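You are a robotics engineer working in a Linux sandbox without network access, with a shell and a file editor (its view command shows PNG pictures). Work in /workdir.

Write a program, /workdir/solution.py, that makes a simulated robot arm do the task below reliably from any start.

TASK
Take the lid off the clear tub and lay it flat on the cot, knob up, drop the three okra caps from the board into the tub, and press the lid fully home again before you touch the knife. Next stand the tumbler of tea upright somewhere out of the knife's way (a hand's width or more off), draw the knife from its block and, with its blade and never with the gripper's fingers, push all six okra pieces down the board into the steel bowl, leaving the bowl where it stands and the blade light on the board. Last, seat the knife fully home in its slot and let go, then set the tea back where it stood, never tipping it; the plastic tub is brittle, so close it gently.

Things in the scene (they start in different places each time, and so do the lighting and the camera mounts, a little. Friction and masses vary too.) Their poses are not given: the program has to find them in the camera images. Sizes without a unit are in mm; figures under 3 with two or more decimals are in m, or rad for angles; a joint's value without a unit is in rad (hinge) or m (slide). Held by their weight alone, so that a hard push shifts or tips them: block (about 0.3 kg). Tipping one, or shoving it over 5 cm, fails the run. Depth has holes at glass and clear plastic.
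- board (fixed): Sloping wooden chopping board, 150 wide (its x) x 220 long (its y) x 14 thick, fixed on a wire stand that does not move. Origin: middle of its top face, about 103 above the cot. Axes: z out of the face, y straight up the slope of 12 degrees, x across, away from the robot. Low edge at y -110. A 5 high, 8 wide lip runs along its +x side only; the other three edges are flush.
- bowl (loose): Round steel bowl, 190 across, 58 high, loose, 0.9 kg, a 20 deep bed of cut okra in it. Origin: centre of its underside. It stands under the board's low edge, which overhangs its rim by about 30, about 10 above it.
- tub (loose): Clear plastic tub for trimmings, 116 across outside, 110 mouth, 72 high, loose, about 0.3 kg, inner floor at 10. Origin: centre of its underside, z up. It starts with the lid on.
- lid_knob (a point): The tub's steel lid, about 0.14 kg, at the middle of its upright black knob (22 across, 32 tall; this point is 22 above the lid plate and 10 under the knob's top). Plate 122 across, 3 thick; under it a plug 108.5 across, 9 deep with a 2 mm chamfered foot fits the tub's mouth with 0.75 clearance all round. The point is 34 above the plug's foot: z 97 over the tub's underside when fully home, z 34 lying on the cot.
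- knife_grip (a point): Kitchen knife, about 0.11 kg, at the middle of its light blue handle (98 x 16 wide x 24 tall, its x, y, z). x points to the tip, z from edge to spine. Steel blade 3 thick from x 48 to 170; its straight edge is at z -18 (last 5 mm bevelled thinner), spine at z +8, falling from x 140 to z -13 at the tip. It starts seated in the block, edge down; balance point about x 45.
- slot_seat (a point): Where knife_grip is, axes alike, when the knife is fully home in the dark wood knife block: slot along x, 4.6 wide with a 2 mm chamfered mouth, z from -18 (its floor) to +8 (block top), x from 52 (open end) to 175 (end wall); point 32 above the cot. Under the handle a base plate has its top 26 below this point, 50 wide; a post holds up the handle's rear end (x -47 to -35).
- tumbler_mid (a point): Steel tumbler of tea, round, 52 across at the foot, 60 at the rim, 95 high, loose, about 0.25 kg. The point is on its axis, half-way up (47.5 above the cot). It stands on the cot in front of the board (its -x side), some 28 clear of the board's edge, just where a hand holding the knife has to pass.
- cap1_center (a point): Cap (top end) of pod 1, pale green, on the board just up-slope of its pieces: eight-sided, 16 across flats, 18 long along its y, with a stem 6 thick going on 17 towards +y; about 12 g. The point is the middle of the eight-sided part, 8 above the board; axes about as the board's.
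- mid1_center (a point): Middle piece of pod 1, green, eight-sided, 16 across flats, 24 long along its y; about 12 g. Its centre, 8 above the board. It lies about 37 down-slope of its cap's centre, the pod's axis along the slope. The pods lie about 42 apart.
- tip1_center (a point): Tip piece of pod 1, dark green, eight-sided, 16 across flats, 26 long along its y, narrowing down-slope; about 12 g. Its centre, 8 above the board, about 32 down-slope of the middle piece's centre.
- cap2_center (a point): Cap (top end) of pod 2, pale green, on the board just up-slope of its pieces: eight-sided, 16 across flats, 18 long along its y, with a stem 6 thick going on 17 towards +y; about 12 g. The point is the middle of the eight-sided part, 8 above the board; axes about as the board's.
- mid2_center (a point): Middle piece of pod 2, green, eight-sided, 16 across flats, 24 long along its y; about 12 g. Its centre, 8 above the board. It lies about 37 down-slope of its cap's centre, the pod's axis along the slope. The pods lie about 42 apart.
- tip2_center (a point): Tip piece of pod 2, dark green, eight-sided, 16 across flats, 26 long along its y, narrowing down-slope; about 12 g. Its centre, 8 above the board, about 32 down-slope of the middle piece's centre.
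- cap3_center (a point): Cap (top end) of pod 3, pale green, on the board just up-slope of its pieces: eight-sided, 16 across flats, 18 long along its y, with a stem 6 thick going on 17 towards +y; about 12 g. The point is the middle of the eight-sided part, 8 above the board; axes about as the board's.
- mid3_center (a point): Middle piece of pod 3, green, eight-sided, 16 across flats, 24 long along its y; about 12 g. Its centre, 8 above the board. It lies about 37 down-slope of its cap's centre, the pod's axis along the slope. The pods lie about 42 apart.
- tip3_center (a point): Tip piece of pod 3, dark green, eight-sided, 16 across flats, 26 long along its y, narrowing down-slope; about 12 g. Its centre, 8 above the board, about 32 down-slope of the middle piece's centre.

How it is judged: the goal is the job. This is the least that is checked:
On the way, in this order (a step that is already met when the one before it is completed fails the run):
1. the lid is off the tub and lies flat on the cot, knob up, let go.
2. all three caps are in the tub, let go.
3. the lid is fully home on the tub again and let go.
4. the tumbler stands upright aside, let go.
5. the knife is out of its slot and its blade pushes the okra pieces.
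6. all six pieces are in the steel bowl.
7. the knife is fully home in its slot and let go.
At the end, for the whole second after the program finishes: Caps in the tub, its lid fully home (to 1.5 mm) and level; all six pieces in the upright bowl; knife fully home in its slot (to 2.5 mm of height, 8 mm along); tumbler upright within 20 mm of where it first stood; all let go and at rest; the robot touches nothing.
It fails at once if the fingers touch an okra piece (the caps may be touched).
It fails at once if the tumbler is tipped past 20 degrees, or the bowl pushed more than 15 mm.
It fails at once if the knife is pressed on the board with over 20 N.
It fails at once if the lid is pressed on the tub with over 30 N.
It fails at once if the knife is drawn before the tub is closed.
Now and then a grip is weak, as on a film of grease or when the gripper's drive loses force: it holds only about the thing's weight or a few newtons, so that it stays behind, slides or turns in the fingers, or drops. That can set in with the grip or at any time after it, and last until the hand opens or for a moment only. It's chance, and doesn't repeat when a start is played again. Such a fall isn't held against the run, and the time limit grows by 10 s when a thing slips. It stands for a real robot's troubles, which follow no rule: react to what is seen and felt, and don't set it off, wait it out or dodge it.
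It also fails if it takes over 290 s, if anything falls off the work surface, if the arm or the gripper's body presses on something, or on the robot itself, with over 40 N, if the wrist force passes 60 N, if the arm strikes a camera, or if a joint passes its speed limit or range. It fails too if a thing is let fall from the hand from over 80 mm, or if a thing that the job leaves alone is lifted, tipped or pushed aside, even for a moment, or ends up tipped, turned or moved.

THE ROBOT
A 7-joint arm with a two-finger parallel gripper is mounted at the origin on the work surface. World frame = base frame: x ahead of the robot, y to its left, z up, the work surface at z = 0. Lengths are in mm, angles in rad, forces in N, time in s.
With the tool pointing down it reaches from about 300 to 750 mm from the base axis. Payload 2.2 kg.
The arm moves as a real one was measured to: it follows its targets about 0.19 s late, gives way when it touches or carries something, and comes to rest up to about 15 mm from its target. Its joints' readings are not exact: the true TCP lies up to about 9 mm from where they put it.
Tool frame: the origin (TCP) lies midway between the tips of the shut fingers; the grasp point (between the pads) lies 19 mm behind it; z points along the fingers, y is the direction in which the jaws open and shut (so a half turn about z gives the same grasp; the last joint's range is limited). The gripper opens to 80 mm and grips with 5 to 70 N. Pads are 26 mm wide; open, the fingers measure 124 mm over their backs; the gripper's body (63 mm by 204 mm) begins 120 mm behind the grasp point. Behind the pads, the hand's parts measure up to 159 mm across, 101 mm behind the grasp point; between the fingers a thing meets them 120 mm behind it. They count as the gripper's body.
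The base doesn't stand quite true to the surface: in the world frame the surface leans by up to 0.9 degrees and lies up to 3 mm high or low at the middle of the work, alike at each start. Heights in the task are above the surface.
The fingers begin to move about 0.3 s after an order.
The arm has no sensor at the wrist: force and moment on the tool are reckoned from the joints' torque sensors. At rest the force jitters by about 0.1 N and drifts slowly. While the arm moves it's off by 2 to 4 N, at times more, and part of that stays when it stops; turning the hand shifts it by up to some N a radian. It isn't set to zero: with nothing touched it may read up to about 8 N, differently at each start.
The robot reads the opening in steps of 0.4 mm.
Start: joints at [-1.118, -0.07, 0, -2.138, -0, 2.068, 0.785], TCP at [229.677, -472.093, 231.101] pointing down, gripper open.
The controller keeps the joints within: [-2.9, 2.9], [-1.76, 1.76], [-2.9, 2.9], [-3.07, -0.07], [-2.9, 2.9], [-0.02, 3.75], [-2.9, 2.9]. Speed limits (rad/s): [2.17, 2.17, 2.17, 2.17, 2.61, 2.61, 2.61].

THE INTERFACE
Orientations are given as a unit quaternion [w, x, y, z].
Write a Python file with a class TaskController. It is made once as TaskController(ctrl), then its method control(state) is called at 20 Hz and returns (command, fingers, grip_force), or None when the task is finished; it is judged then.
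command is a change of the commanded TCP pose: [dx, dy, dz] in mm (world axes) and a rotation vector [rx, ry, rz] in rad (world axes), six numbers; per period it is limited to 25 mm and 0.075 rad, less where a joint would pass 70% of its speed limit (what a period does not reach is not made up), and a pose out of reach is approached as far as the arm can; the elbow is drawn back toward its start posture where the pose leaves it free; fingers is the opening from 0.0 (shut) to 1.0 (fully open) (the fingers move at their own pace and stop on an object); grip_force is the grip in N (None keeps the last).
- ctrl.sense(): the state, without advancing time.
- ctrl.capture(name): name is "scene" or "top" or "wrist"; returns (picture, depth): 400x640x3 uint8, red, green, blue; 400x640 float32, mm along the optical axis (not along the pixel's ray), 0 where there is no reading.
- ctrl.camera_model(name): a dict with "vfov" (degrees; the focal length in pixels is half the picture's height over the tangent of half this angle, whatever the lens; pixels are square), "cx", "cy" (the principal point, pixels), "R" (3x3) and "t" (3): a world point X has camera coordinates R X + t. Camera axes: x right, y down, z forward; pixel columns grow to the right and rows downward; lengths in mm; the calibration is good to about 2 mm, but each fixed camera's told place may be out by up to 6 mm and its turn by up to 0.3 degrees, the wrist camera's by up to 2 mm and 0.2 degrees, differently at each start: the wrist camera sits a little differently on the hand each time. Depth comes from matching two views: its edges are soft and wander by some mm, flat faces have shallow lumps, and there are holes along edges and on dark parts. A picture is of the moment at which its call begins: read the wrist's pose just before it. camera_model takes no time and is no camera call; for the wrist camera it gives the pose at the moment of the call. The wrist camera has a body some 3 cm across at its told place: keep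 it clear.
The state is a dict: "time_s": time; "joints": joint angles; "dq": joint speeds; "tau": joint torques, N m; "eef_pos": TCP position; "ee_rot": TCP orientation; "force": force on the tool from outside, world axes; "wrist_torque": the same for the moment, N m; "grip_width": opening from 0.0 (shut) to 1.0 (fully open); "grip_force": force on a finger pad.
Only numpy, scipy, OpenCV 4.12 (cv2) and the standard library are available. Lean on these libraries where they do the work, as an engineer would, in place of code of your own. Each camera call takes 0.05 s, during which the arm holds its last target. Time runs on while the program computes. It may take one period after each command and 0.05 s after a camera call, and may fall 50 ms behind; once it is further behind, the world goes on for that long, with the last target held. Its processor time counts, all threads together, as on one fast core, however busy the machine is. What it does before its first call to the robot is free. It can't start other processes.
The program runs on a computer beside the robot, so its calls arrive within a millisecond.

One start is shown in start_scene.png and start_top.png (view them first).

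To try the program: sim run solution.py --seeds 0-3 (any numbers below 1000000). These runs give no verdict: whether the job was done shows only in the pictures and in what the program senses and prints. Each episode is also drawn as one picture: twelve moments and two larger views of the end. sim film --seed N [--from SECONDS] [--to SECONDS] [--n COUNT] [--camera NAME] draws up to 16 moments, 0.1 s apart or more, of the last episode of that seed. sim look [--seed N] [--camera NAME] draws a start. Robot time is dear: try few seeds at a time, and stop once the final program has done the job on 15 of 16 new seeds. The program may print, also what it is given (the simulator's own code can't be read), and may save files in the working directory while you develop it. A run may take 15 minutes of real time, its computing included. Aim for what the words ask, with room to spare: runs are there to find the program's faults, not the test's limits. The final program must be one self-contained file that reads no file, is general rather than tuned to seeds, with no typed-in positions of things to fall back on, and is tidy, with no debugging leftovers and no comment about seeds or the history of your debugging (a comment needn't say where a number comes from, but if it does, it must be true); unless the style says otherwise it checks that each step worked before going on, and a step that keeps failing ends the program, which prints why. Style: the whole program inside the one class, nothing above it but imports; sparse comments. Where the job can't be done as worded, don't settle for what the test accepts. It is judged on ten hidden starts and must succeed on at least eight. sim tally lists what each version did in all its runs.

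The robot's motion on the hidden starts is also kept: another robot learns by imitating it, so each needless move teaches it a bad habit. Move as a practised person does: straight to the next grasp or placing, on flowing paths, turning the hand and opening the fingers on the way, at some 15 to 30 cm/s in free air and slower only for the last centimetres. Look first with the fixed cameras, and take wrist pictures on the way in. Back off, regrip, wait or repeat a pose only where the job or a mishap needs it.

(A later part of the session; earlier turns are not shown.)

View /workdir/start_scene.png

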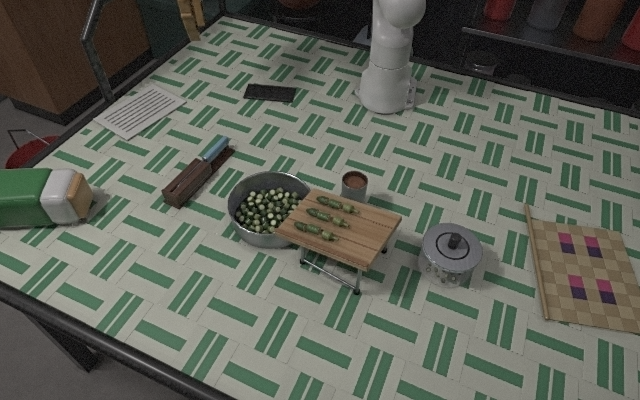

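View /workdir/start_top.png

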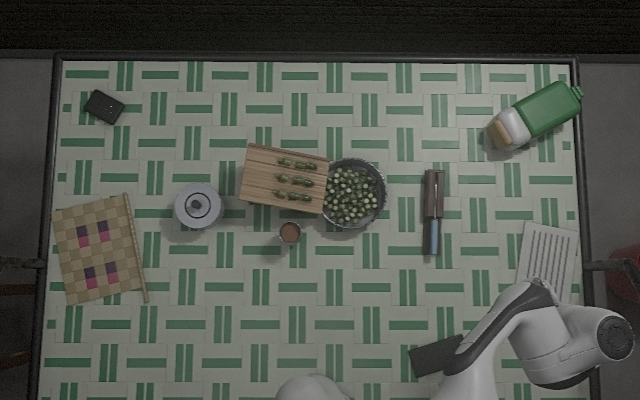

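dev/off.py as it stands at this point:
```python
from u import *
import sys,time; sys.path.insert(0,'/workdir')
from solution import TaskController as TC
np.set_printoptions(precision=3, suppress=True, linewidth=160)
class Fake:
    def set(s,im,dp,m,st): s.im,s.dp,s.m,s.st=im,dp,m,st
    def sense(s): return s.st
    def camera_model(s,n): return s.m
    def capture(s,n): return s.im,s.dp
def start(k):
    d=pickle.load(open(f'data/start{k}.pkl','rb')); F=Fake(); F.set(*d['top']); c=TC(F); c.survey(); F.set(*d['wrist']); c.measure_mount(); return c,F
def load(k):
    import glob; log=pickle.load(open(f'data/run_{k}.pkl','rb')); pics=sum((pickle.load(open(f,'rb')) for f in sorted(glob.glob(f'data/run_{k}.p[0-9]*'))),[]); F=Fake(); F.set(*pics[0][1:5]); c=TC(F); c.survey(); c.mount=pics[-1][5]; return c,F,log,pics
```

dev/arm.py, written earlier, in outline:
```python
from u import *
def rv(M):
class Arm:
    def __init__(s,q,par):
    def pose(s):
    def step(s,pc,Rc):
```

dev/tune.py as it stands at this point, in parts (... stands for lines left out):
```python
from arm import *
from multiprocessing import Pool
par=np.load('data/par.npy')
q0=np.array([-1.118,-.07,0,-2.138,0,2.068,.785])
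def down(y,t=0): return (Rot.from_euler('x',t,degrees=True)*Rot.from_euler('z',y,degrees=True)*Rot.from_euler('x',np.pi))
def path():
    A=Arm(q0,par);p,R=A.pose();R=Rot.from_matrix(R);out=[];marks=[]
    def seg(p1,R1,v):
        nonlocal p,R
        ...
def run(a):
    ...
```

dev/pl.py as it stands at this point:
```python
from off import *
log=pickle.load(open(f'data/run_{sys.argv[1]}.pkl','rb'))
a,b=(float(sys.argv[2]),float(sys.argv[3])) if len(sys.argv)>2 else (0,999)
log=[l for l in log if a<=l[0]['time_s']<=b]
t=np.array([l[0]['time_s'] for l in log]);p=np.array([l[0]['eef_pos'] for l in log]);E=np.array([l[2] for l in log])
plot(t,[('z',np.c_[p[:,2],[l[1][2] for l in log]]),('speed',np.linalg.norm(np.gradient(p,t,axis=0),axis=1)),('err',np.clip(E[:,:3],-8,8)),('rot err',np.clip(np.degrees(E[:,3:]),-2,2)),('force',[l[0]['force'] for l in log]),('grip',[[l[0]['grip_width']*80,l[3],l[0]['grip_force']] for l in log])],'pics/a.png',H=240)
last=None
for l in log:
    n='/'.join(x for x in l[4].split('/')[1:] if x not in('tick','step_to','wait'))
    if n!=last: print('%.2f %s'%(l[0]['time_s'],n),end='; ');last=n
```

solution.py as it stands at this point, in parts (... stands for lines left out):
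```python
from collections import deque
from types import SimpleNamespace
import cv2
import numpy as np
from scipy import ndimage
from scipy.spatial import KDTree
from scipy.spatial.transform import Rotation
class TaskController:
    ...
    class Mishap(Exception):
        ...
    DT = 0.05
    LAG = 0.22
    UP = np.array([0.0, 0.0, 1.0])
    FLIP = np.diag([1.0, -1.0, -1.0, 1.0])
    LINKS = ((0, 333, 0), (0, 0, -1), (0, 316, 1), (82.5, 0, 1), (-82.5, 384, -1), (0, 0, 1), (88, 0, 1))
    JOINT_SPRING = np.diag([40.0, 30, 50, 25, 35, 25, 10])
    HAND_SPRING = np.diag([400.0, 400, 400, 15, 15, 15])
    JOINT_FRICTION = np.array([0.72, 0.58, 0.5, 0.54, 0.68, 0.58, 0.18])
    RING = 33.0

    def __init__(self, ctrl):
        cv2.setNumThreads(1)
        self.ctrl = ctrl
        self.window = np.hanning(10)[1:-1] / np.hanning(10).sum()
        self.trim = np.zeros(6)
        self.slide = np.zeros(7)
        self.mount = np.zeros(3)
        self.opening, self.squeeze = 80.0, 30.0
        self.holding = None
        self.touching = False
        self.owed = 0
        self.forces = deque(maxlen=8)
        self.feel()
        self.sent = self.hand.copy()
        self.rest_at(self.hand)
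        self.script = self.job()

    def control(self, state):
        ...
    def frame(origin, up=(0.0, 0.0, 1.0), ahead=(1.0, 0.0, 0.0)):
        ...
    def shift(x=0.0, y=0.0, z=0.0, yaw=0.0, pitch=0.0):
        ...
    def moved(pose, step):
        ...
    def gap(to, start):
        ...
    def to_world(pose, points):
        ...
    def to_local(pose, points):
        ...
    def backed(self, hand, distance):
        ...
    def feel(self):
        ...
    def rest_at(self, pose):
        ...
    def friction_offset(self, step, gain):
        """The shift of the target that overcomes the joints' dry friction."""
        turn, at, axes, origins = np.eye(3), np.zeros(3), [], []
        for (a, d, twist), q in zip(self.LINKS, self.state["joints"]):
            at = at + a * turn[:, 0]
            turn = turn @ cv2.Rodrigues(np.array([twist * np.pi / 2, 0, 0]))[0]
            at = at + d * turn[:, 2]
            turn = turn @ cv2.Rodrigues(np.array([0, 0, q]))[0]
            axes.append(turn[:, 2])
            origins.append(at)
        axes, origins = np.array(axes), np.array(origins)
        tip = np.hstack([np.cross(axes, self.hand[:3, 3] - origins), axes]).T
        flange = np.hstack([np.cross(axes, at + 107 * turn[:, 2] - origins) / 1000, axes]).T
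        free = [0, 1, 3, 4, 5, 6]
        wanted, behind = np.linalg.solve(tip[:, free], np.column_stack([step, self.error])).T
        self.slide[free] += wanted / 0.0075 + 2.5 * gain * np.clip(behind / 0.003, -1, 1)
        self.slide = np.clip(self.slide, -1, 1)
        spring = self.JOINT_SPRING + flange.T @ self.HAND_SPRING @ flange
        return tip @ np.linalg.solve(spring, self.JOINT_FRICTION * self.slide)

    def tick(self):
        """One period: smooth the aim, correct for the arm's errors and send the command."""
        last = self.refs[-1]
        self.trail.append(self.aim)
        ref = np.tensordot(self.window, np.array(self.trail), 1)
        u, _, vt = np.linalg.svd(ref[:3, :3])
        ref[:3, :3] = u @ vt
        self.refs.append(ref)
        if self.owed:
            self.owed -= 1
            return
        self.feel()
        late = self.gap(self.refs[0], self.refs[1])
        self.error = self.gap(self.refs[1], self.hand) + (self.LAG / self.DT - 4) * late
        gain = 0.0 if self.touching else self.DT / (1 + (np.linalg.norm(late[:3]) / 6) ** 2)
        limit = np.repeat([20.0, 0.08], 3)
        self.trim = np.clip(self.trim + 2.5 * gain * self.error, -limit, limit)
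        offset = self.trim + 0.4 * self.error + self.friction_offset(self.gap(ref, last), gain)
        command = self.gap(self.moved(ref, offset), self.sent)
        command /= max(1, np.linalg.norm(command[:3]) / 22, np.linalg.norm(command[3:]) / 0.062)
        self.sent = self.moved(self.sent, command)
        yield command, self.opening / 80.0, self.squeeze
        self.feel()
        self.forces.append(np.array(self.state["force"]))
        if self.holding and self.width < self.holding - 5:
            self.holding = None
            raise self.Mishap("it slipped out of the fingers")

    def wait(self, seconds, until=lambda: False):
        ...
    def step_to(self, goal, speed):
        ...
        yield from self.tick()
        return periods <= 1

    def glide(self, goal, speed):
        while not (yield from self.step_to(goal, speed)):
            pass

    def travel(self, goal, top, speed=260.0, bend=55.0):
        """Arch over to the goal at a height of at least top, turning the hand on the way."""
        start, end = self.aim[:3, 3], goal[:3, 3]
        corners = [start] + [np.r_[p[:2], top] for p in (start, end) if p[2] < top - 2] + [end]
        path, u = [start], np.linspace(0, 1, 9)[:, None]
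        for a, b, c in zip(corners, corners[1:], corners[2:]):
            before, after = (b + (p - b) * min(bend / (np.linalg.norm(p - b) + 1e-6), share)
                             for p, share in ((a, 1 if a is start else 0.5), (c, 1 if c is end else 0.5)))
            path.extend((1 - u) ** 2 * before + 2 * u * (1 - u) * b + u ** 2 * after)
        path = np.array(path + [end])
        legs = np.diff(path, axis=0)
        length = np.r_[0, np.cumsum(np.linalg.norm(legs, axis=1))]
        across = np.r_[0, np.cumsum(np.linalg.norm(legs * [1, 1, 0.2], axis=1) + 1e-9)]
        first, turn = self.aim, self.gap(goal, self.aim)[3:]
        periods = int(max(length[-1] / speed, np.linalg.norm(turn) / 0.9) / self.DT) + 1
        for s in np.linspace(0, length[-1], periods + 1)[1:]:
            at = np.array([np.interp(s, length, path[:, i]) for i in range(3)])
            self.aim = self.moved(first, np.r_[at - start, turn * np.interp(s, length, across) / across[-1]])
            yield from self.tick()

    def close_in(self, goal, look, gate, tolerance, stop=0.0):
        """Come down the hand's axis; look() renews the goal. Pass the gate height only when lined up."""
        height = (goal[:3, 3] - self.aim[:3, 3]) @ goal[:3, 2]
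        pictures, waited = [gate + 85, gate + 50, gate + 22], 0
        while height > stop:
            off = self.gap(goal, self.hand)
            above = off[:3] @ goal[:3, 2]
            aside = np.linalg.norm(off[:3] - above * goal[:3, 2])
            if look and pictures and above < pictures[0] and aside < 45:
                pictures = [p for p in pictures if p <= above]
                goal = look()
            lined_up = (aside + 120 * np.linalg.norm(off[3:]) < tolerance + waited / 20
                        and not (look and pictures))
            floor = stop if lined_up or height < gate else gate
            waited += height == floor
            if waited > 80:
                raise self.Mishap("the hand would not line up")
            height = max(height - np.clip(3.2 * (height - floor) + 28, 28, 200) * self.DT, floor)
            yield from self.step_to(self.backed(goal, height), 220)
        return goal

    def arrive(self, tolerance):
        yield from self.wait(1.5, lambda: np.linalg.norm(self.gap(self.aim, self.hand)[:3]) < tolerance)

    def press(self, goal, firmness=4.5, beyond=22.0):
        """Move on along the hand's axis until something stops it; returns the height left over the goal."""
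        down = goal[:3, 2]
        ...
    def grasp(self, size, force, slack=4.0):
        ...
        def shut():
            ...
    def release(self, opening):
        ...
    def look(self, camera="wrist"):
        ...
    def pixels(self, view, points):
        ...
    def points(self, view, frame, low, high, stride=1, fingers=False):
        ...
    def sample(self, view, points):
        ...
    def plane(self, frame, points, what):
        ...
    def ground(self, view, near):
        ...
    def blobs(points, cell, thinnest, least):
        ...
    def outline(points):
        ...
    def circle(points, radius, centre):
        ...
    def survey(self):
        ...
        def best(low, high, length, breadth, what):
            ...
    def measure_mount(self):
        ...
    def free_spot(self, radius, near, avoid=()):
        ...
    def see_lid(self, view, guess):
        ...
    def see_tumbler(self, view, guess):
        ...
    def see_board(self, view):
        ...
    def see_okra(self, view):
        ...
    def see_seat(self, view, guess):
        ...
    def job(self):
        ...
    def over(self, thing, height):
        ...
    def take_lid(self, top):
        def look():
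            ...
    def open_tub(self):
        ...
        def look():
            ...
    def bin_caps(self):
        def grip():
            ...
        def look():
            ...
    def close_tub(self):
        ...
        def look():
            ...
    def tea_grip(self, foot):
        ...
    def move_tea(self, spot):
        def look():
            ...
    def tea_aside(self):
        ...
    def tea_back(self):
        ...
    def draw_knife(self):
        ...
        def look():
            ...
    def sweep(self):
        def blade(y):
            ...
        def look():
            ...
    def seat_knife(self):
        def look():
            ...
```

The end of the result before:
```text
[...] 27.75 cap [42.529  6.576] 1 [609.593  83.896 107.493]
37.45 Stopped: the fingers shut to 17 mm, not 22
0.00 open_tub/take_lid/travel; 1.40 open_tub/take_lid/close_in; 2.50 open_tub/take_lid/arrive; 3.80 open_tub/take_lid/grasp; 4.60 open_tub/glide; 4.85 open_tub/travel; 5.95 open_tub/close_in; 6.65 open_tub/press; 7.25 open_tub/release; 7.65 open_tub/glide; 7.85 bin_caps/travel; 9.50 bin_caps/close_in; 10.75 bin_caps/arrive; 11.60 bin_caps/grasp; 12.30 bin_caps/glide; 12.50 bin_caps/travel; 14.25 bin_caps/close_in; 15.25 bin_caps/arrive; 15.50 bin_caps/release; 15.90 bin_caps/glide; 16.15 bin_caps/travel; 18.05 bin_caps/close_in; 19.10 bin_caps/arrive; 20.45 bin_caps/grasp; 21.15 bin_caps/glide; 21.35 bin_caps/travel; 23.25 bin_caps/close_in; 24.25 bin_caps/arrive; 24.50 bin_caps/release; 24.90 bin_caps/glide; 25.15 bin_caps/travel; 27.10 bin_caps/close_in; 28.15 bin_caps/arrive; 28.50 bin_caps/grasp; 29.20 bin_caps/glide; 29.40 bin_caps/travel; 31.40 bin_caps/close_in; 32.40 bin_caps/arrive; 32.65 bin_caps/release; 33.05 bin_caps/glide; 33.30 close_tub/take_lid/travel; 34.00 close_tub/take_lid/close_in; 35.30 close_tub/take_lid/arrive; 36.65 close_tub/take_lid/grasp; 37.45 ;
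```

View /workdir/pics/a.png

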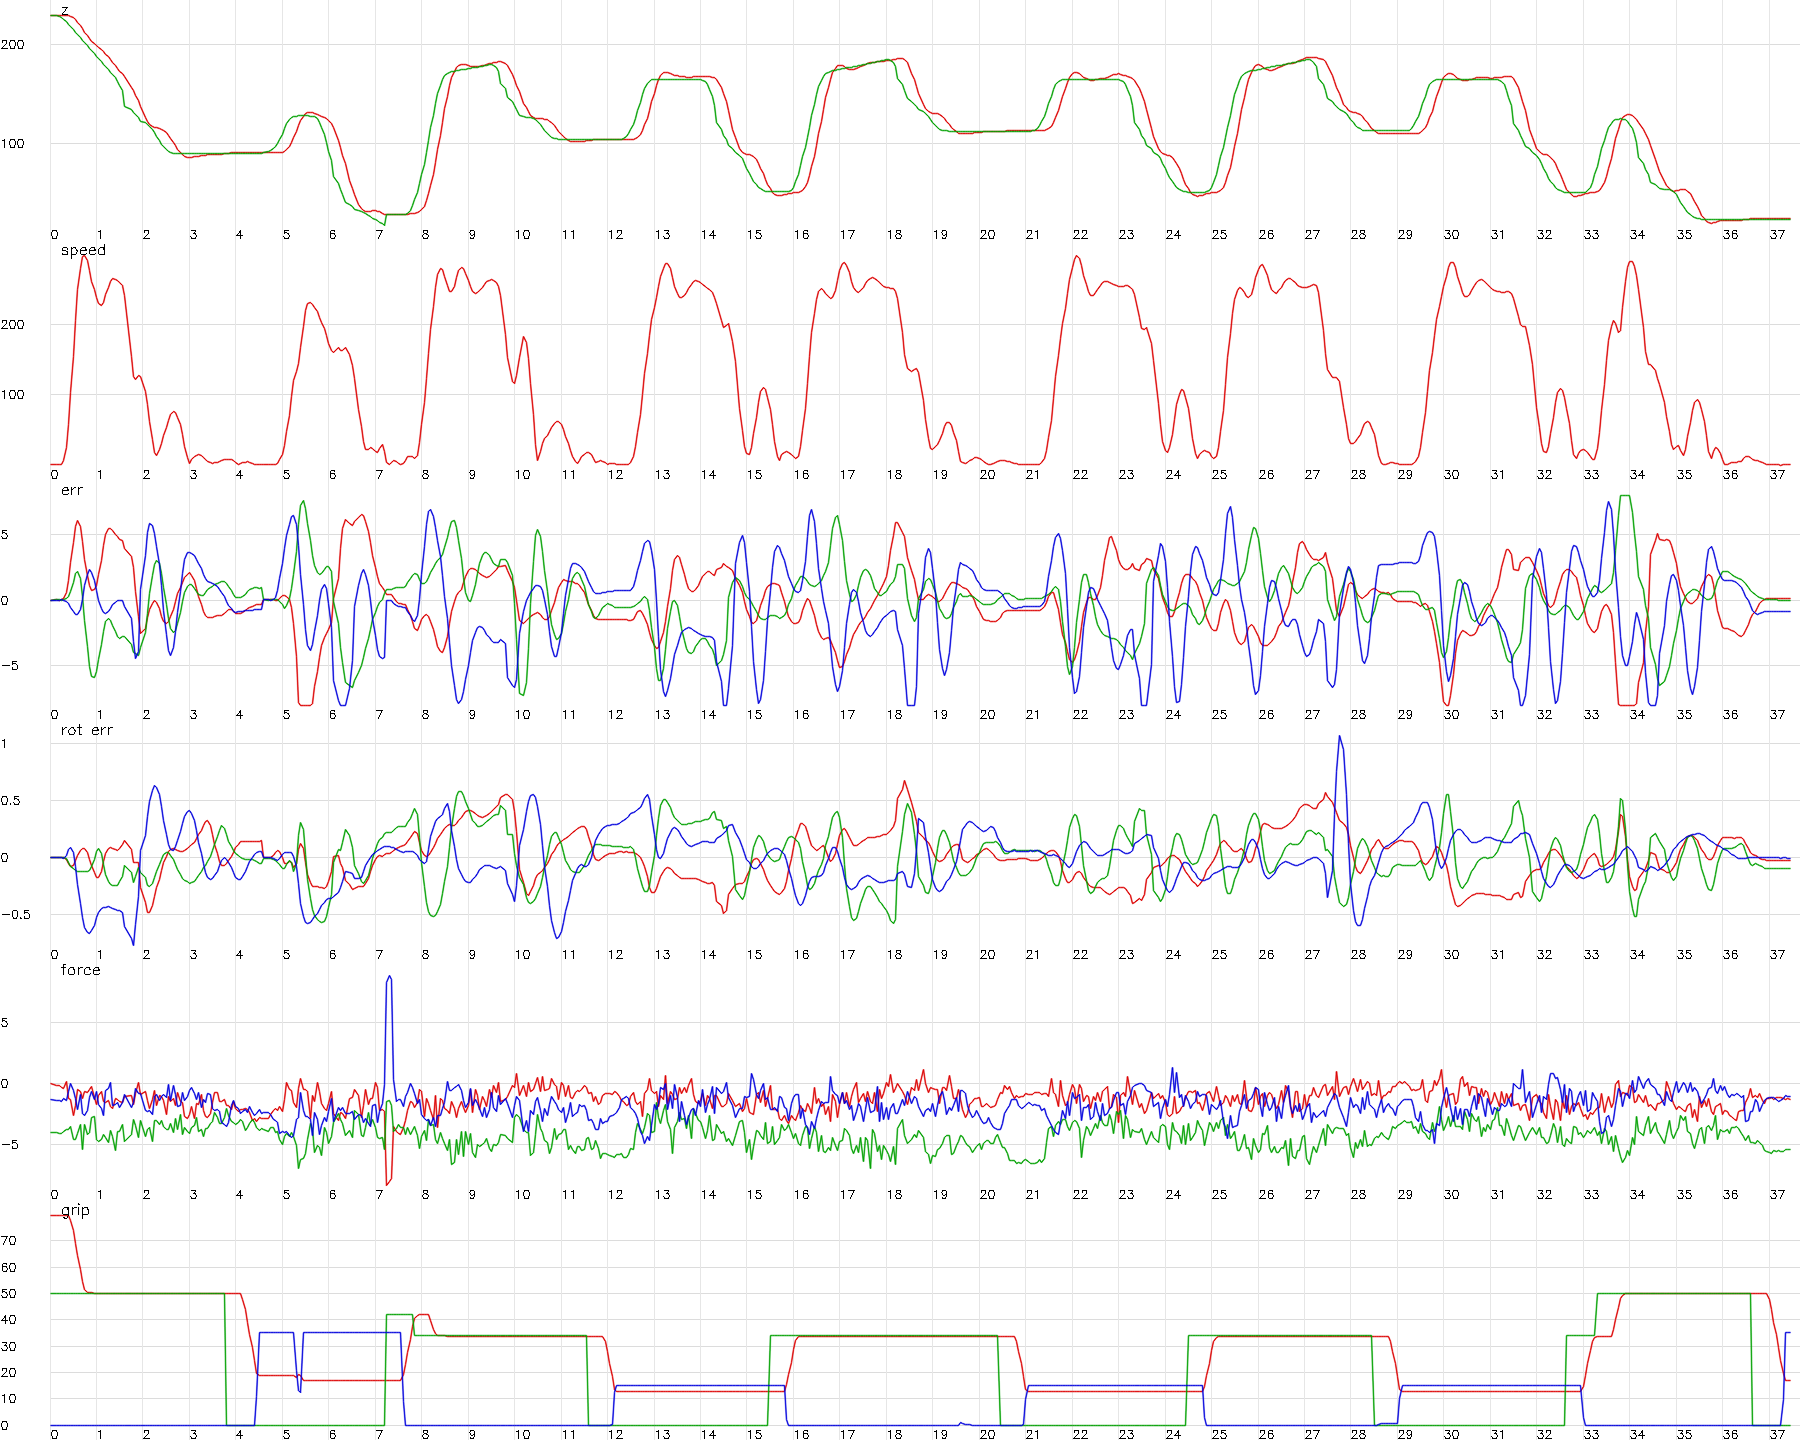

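```bash
cd /workdir; cat > dev/mont.py <<'E'
from off import *
c,F,log,pics=load(sys.argv[1])
if len(sys.argv)==2:
    for i,p in enumerate(pics): print(i,'%.2f'%p[4]['time_s'],p[0],p[4]['eef_pos'].round(),round(p[4]['grip_width']*80,1))
else:
    ims=[]
    for a in sys.argv[2:]:
        p=pics[int(a.rstrip('d'))]
        im=zc(cloud(p[2],p[3]),p[2],-10,200) if a[-1]=='d' else p[1][...,::-1].copy()
        cv2.putText(im,'%s %.2f'%(a,p[4]['time_s']),(5,15),0,.5,(0,255,255));ims.append(im)
    ims+=[ims[0]*0]*(-len(ims)%3)
    cv2.imwrite('pics/b.png',np.vstack([np.hstack(ims[i:i+3]) for i in range(0,len(ims),3)]))
E
python3 dev/mont.py 1; python3 dev/mont.py 1 5 6 8 9 10 11 12 13 14 14d 30 32
```

View /workdir/pics/b.png

```text
0 0.00 job/survey/look [ 229. -471.  230.] 79.9
1 0.05 job/measure_mount/look [ 229. -471.  230.] 79.9
2 1.60 job/open_tub/take_lid/close_in/look/look [ 495. -362.  168.] 49.9
3 1.65 job/open_tub/take_lid/close_in/look/look [ 506. -357.  165.] 49.9
4 1.95 job/open_tub/take_lid/close_in/look/look [ 537. -350.  137.] 49.9
5 4.60 job/open_tub/take_lid/look [ 537. -362.   91.] 18.8
6 6.10 job/open_tub/close_in/look/look [ 444. -238.  116.] 16.7
7 6.35 job/open_tub/close_in/look/look [ 433. -225.   80.] 16.7
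8 6.55 job/open_tub/close_in/look/look [ 433. -225.   48.] 16.7
9 9.70 job/bin_caps/close_in/look/look [548.  43. 183.] 33.8
10 9.85 job/bin_caps/close_in/look/look [559.  71. 179.] 33.8
11 10.10 job/bin_caps/close_in/look/look [566.  78. 153.] 33.8
12 14.35 job/bin_caps/close_in/<lambda>/look [ 554. -315.  164.] 12.9
13 14.60 job/bin_caps/close_in/<lambda>/look [ 552. -355.  133.] 12.9
14 14.75 job/bin_caps/close_in/<lambda>/look [ 553. -360.  106.] 12.9
15 18.25 job/bin_caps/close_in/look/look [593.  37. 186.] 33.8
16 18.45 job/bin_caps/close_in/look/look [599.  74. 182.] 33.8
17 18.70 job/bin_caps/close_in/look/look [603.  84. 151.] 33.8
18 23.35 job/bin_caps/close_in/<lambda>/look [ 540. -315.  164.] 12.6
19 23.60 job/bin_caps/close_in/<lambda>/look [ 534. -356.  134.] 12.6
20 23.75 job/bin_caps/close_in/<lambda>/look [ 534. -361.  107.] 12.6
21 27.30 job/bin_caps/close_in/look/look [638.  39. 186.] 33.8
22 27.50 job/bin_caps/close_in/look/look [646.  76. 179.] 33.8
23 27.75 job/bin_caps/close_in/look/look [649.  86. 150.] 33.8
24 31.50 job/bin_caps/close_in/<lambda>/look [ 527. -317.  166.] 12.6
25 31.75 job/bin_caps/close_in/<lambda>/look [ 516. -356.  133.] 12.6
26 31.90 job/bin_caps/close_in/<lambda>/look [ 516. -361.  107.] 12.6
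27 34.20 job/close_tub/take_lid/close_in/look/look [ 461. -256.  122.] 49.9
28 34.45 job/close_tub/take_lid/close_in/look/look [ 437. -227.   98.] 49.9
29 34.65 job/close_tub/take_lid/close_in/look/look [ 433. -226.   72.] 49.9
30 37.45  [ 440. -232.   24.] 17.1
31 37.50  [ 440. -232.   24.] 17.1
Traceback (most recent call last):
  File "/workdir/dev/mont.py", line 8, in <module>
    p=pics[int(a.rstrip('d'))]
      ~~~~^^^^^^^^^^^^^^^^^^^^
IndexError: list index out of range
```

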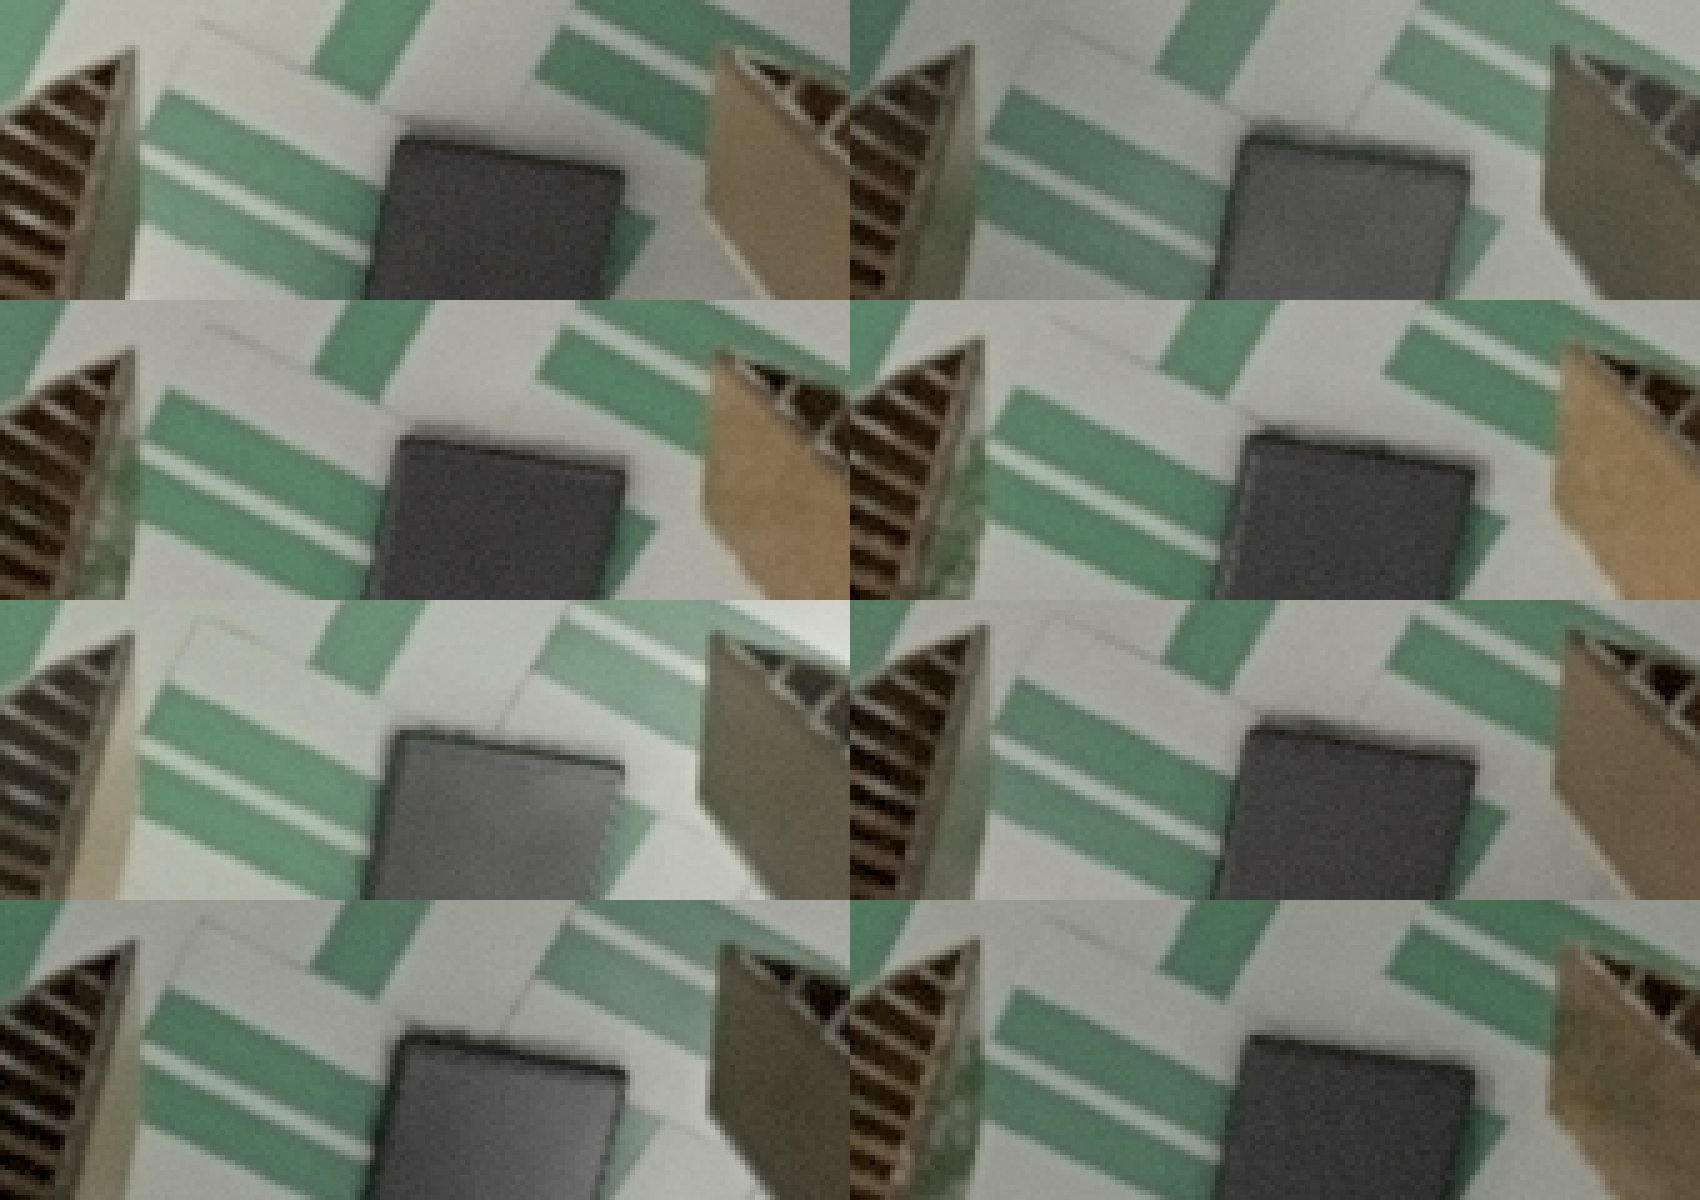

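```bash
cd /workdir; python3 dev/mont.py 1 5 6 8 9 10 11 12 13 14 14d 23 29
```

View /workdir/pics/b.png

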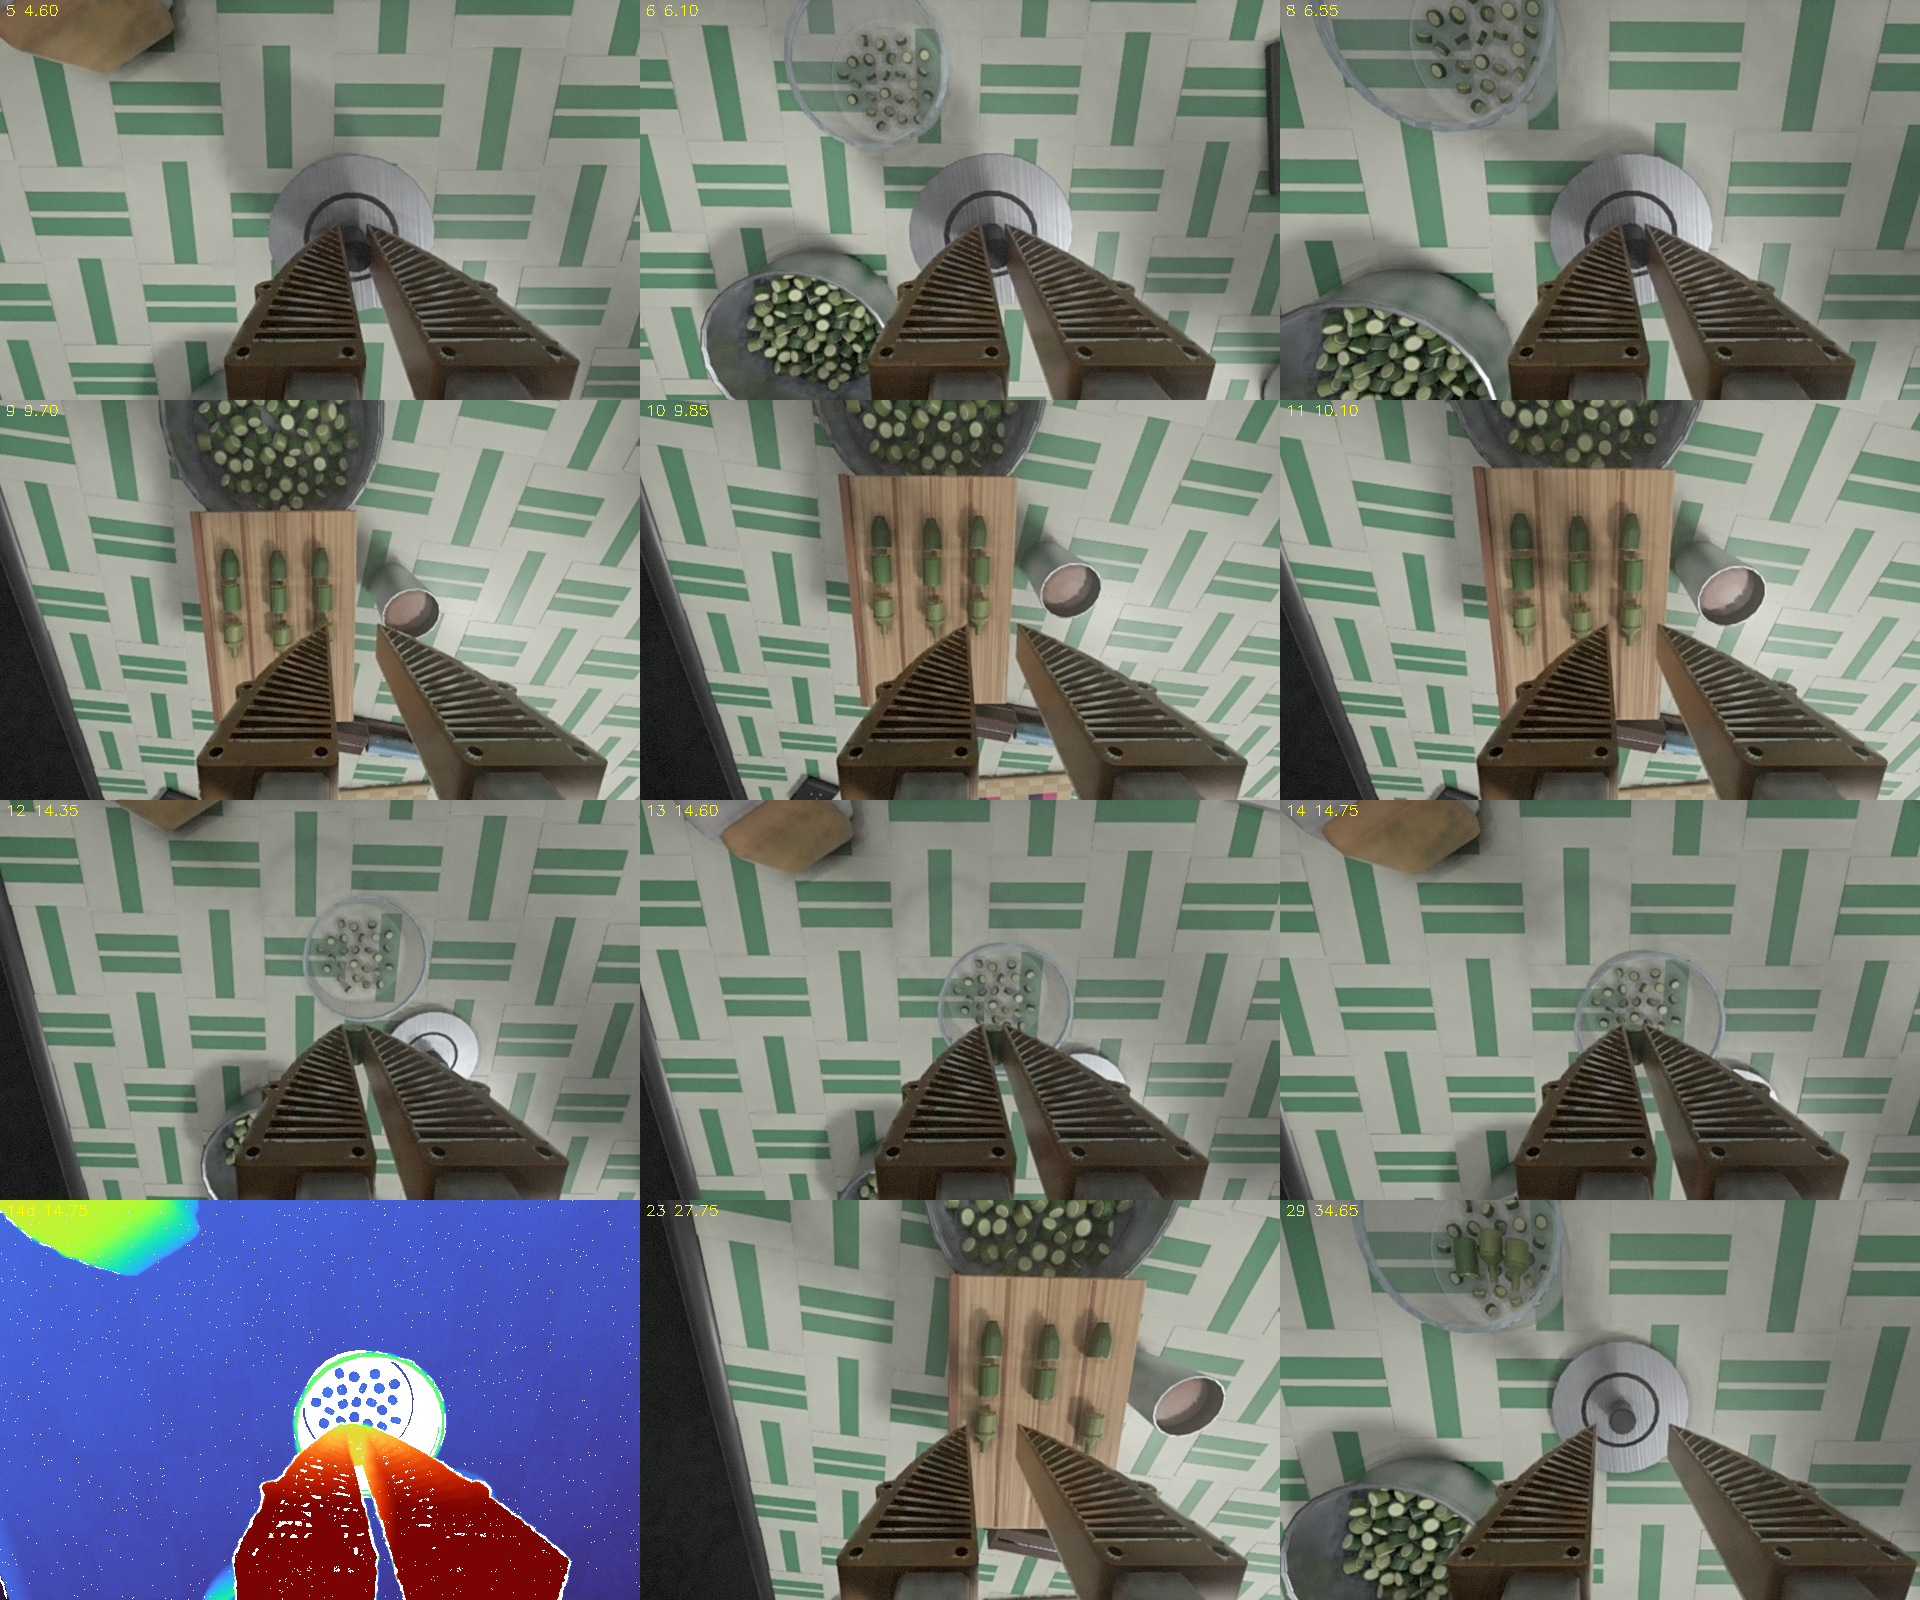

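```bash
cd /workdir; cat > dev/loop.py <<'E'
from arm import *
import sys; sys.path.insert(0,'/workdir')
from solution import TaskController as TC
from multiprocessing import Pool
par=np.load('data/par.npy'); q0=np.array([-1.118,-.07,0,-2.138,0,2.068,.785])
class Sim:
    def __init__(s): s.A=Arm(q0,par); s.p,s.R=s.A.pose(); s.t=0; s.log=[]
    def sense(s):
        p,R=s.A.pose(); return dict(time_s=s.t,joints=s.A.q,dq=s.A.v,eef_pos=p,ee_rot=Rot.from_matrix(R).as_quat(scalar_first=True),grip_width=1.,force=np.zeros(3),grip_force=0)
    def step(s,c):
        s.p=s.p+c[:3]; s.R=Rot.from_rotvec(c[3:]).as_matrix()@s.R; s.A.step(s.p,s.R); s.t+=.05
def run(kw,show=False):
    S=Sim(); rng=np.random.default_rng(0); res=[]; L=[]
    class C(TC):
        def job(s):
            for g,yaw,tilt,gate,tol in (([500,330,80],-60,0,30,7),([400,220,20],-60,0,10,20),([570,50,110],-95,12,22,5),([540,-330,45],-90,0,40,20),([650,50,110],-85,12,22,5),([470,30,50],0,0,54,6),([440,-330,20],5,0,28,5),([520,20,120],-5,12,20,6),([440,-330,20],5,0,33,2),([440,330,20],-5,0,33,2)):
                G=np.eye(4);G[:3,3]=g;G[:3,:3]=(Rot.from_euler('x',tilt,degrees=True)*Rot.from_euler('z',yaw,degrees=True)*Rot.from_euler('x',np.pi)).as_matrix()
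                n=[0];t0=S.t;i0=len(L)
                def look():
                    S.step(np.zeros(6)); s.owed=1; n[0]+=1; return s.moved(G,rng.normal(size=3)*1.5/n[0]**2)
                g=yield from s.reach(s.moved(G,rng.normal(size=3)*5),170,look,gate,tol)
                yield from s.arrive(1.5); t1=S.t
                yield from s.wait(.35); e=s.gap(g,s.hand)
                s.touching=True; yield from s.wait(.35); s.touching=False
                P=s.to_local(g,np.array([l[1] for l in L[i0:]])); near=(P[:,2]>-gate)&(np.hypot(*P[:,:2].T)<40)
                res.append([t1-t0,np.hypot(*P[near,:2].T).max(),P[near,2].max(),np.hypot(*e[:2]),abs(e[2]),np.degrees(abs(e[3:]).max())])
                yield from s.leave(gate)
    for k,v in kw.items(): setattr(C,k,v)
    c=C(S)
    while (r:=c.control(S.sense())) is not None: S.step(r[0]); L.append((S.t,c.hand[:3,3].copy(),c.error.copy(),c.refs[-1][2,3]))
    res=np.array(res);E=np.array([l[2] for l in L])
    if show:
        t=np.array([l[0] for l in L]);p=np.array([l[1] for l in L])
        plot(t,[('z',np.c_[p[:,2],[l[3] for l in L]]),('speed',np.linalg.norm(np.gradient(p,t,axis=0),axis=1)),('err',np.clip(E[:,:3],-8,8)),('rot',np.degrees(E[:,3:]))],'pics/a.png'); print(res.round(2))
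    return f"{kw} T,lat,over,exy,ez,rot mean {res.mean(0).round(2)} max {res.max(0).round(2)} rms {E[:,:3].std():.2f}"
if __name__=='__main__':
    cases=eval(sys.argv[1])
    if len(cases)==1: print(run(cases[0],True))
    else:
        with Pool(4) as P: print('\n'.join(P.map(run,cases)))
E
python3 - <<'E'
s=open('solution.py').read()
s=s.replace("    RING = 33.0\n","    RING = 33.0\n    KP, KI, KA, KS, V0, FF, WIN, RATE, CREEP = 0.4, 2.5, 0.0, 2.5, 6, 0.0075, 10, 2.4, 18\n")
s=s.replace("np.hanning(10)[1:-1] / np.hanning(10).sum()","np.hanning(self.WIN + 2)[1:-1] / np.hanning(self.WIN + 2).sum()")
s=s.replace("wanted / 0.0075 + 2.5 * gain","wanted / self.FF + self.KS * gain").replace("(late[:3]) / 6)","(late[:3]) / self.V0)").replace("self.trim + 2.5 * gain","self.trim + self.KI * gain")
s=s.replace("offset = self.trim + 0.4 * self.error + self.friction_offset(self.gap(ref, last), gain)","step = self.gap(ref, last)\n        offset = self.trim + self.KP * self.error + self.KA * (step - self.gap(last, self.refs[-3]))\n        offset += self.friction_offset(step, gain)")
a=s.index("    def close_in(");b=s.index("    def arrive(")
s=s[:a]+'''    def reach(self, goal, top, look, gate, tolerance, stop=0.0, speed=260.0, bend=55.0):
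        """Arch over and come down the hand's axis; look() renews the goal. Pass the gate height only if lined up."""
        hover = self.backed(goal, gate + 25)
        pictures = [gate + 90, gate + 55, gate + 25] if look else []
        height, waited = gate + 25, 0
        yield from self.travel(hover, top, speed, bend, self.CREEP + self.RATE * (height - stop))
        while height > stop:
            off = self.gap(goal, self.hand)
            above = off[:3] @ goal[:3, 2]
            aside = np.linalg.norm(off[:3] - above * goal[:3, 2])
            if pictures and above < pictures[0] and aside < 45:
                pictures = [p for p in pictures if p <= above]
                goal = look()
            pace = self.CREEP + self.RATE * (height - stop)
            if above > gate:
                astray = aside + 120 * np.linalg.norm(off[3:]) - tolerance - waited / 20
                floor = gate + 0.7 * astray - (above - gate) * 0.35
                if astray > 0:
                    pace = np.clip(6 * (height - floor), 0, pace)
                    waited += pace < 5
            if waited > 80:
                raise self.Mishap("the hand would not line up")
            height = max(height - pace * self.DT, stop)
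            yield from self.step_to(self.backed(goal, height), 220)
        return goal

    def leave(self, height):
        yield from self.glide(self.backed(self.aim, height), 150)

'''+s[b:]
s=s.replace("def travel(self, goal, top, speed=260.0, bend=55.0):","def travel(self, goal, top, speed, bend, final):")
s=s.replace('''        periods = int(max(length[-1] / speed, np.linalg.norm(turn) / 0.9) / self.DT) + 1
        for s in np.linspace(0, length[-1], periods + 1)[1:]:
''','''        speed, s = min(speed, 0.9 * length[-1] / (np.linalg.norm(turn) + 1e-6)), 0.0
        while s < length[-1]:
            s += min(speed, final + self.RATE * (length[-1] - s)) * self.DT
''')
open('solution.py','w').write(s)
E
export OMP_NUM_THREADS=1; python3 dev/loop.py "[dict(KA=ka,KP=kp,WIN=w) for w in (10,14) for kp in (0.1,.4) for ka in (0,1.5,3,4.5)]"; python3 dev/loop.py "[dict(KA=2)]"
```

View /workdir/pics/a.png

```text
{'KA': 0, 'KP': 0.1, 'WIN': 10} T,lat,over,exy,ez,rot mean [3.77 3.99 1.37 0.85 0.95 0.14] max [6.   9.14 2.1  1.46 2.02 0.25] rms 3.46
{'KA': 1.5, 'KP': 0.1, 'WIN': 10} T,lat,over,exy,ez,rot mean [3.69 4.08 1.41 0.96 1.21 0.17] max [5.4  9.09 2.22 1.73 2.18 0.58] rms 3.35
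{'KA': 3, 'KP': 0.1, 'WIN': 10} T,lat,over,exy,ez,rot mean [3.76 4.34 1.4  0.89 1.18 0.14] max [5.95 9.5  2.18 2.   2.13 0.25] rms 3.42
{'KA': 4.5, 'KP': 0.1, 'WIN': 10} T,lat,over,exy,ez,rot mean [3.85 5.61 1.46 1.21 1.25 0.2 ] max [ 5.65 10.07  2.18  3.17  1.93  0.54] rms 3.71
{'KA': 0, 'KP': 0.4, 'WIN': 10} T,lat,over,exy,ez,rot mean [3.62 3.8  1.44 0.87 1.21 0.14] max [5.65 7.2  2.66 1.41 2.15 0.26] rms 3.01
{'KA': 1.5, 'KP': 0.4, 'WIN': 10} T,lat,over,exy,ez,rot mean [3.57 3.56 1.37 0.87 1.18 0.11] max [5.25 7.47 2.33 1.76 2.01 0.31] rms 2.91
{'KA': 3, 'KP': 0.4, 'WIN': 10} T,lat,over,exy,ez,rot mean [3.63 3.82 1.44 0.91 1.2  0.12] max [5.6  7.67 2.27 1.86 2.05 0.45] rms 2.97
{'KA': 4.5, 'KP': 0.4, 'WIN': 10} T,lat,over,exy,ez,rot mean [3.74 4.23 1.67 0.84 1.38 0.14] max [5.7  8.67 2.39 1.99 2.02 0.39] rms 3.25
{'KA': 0, 'KP': 0.1, 'WIN': 14} T,lat,over,exy,ez,rot mean [4.2  4.32 1.18 0.86 0.95 0.19] max [6.25 7.2  1.99 1.82 1.78 0.28] rms 3.21
{'KA': 1.5, 'KP': 0.1, 'WIN': 14} T,lat,over,exy,ez,rot mean [4.11 4.33 1.41 1.06 1.05 0.17] max [6.1  7.37 3.   2.26 1.82 0.28] rms 3.17
{'KA': 3, 'KP': 0.1, 'WIN': 14} T,lat,over,exy,ez,rot mean [4.07 4.62 1.47 1.01 1.13 0.15] max [6.   7.82 2.83 2.45 1.86 0.25] rms 3.25
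{'KA': 4.5, 'KP': 0.1, 'WIN': 14} T,lat,over,exy,ez,rot mean [4.22 5.81 1.52 1.   1.12 0.17] max [ 6.05 11.41  3.    2.77  2.07  0.29] rms 3.43
{'KA': 0, 'KP': 0.4, 'WIN': 14} T,lat,over,exy,ez,rot mean [3.85 3.29 1.19 0.95 0.98 0.16] max [5.7  5.15 1.92 1.66 1.79 0.46] rms 2.78
{'KA': 1.5, 'KP': 0.4, 'WIN': 14} T,lat,over,exy,ez,rot mean [3.92 3.63 1.23 0.97 1.08 0.12] max [5.7  6.31 2.07 1.74 2.   0.27] rms 2.69
{'KA': 3, 'KP': 0.4, 'WIN': 14} T,lat,over,exy,ez,rot mean [3.85 3.96 1.24 0.82 0.94 0.12] max [ 5.75 10.25  2.06  1.92  1.59  0.38] rms 2.81
{'KA': 4.5, 'KP': 0.4, 'WIN': 14} T,lat,over,exy,ez,rot mean [3.99 4.17 1.46 0.7  1.18 0.13] max [ 5.85 10.46  2.03  1.52  1.4   0.36] rms 2.97
[[5.25 6.43 2.37 0.32 1.88 0.1 ]
 [2.35 1.28 1.17 1.09 1.07 0.08]
 [3.   4.44 0.34 1.07 0.14 0.07]
 [3.05 3.03 0.92 0.91 0.67 0.07]
 [3.7  3.81 1.27 1.36 1.34 0.11]
 [3.6  7.19 1.27 1.36 1.01 0.03]
 [3.35 3.45 1.62 0.17 1.42 0.14]
 [3.45 2.12 1.03 0.2  0.94 0.05]
 [3.25 1.75 1.9  1.08 1.9  0.14]
 [4.85 2.24 2.06 1.07 1.95 0.34]]
{'KA': 2} T,lat,over,exy,ez,rot mean [3.58 3.57 1.4  0.86 1.23 0.11] max [5.25 7.19 2.37 1.36 1.95 0.34] rms 2.91
```

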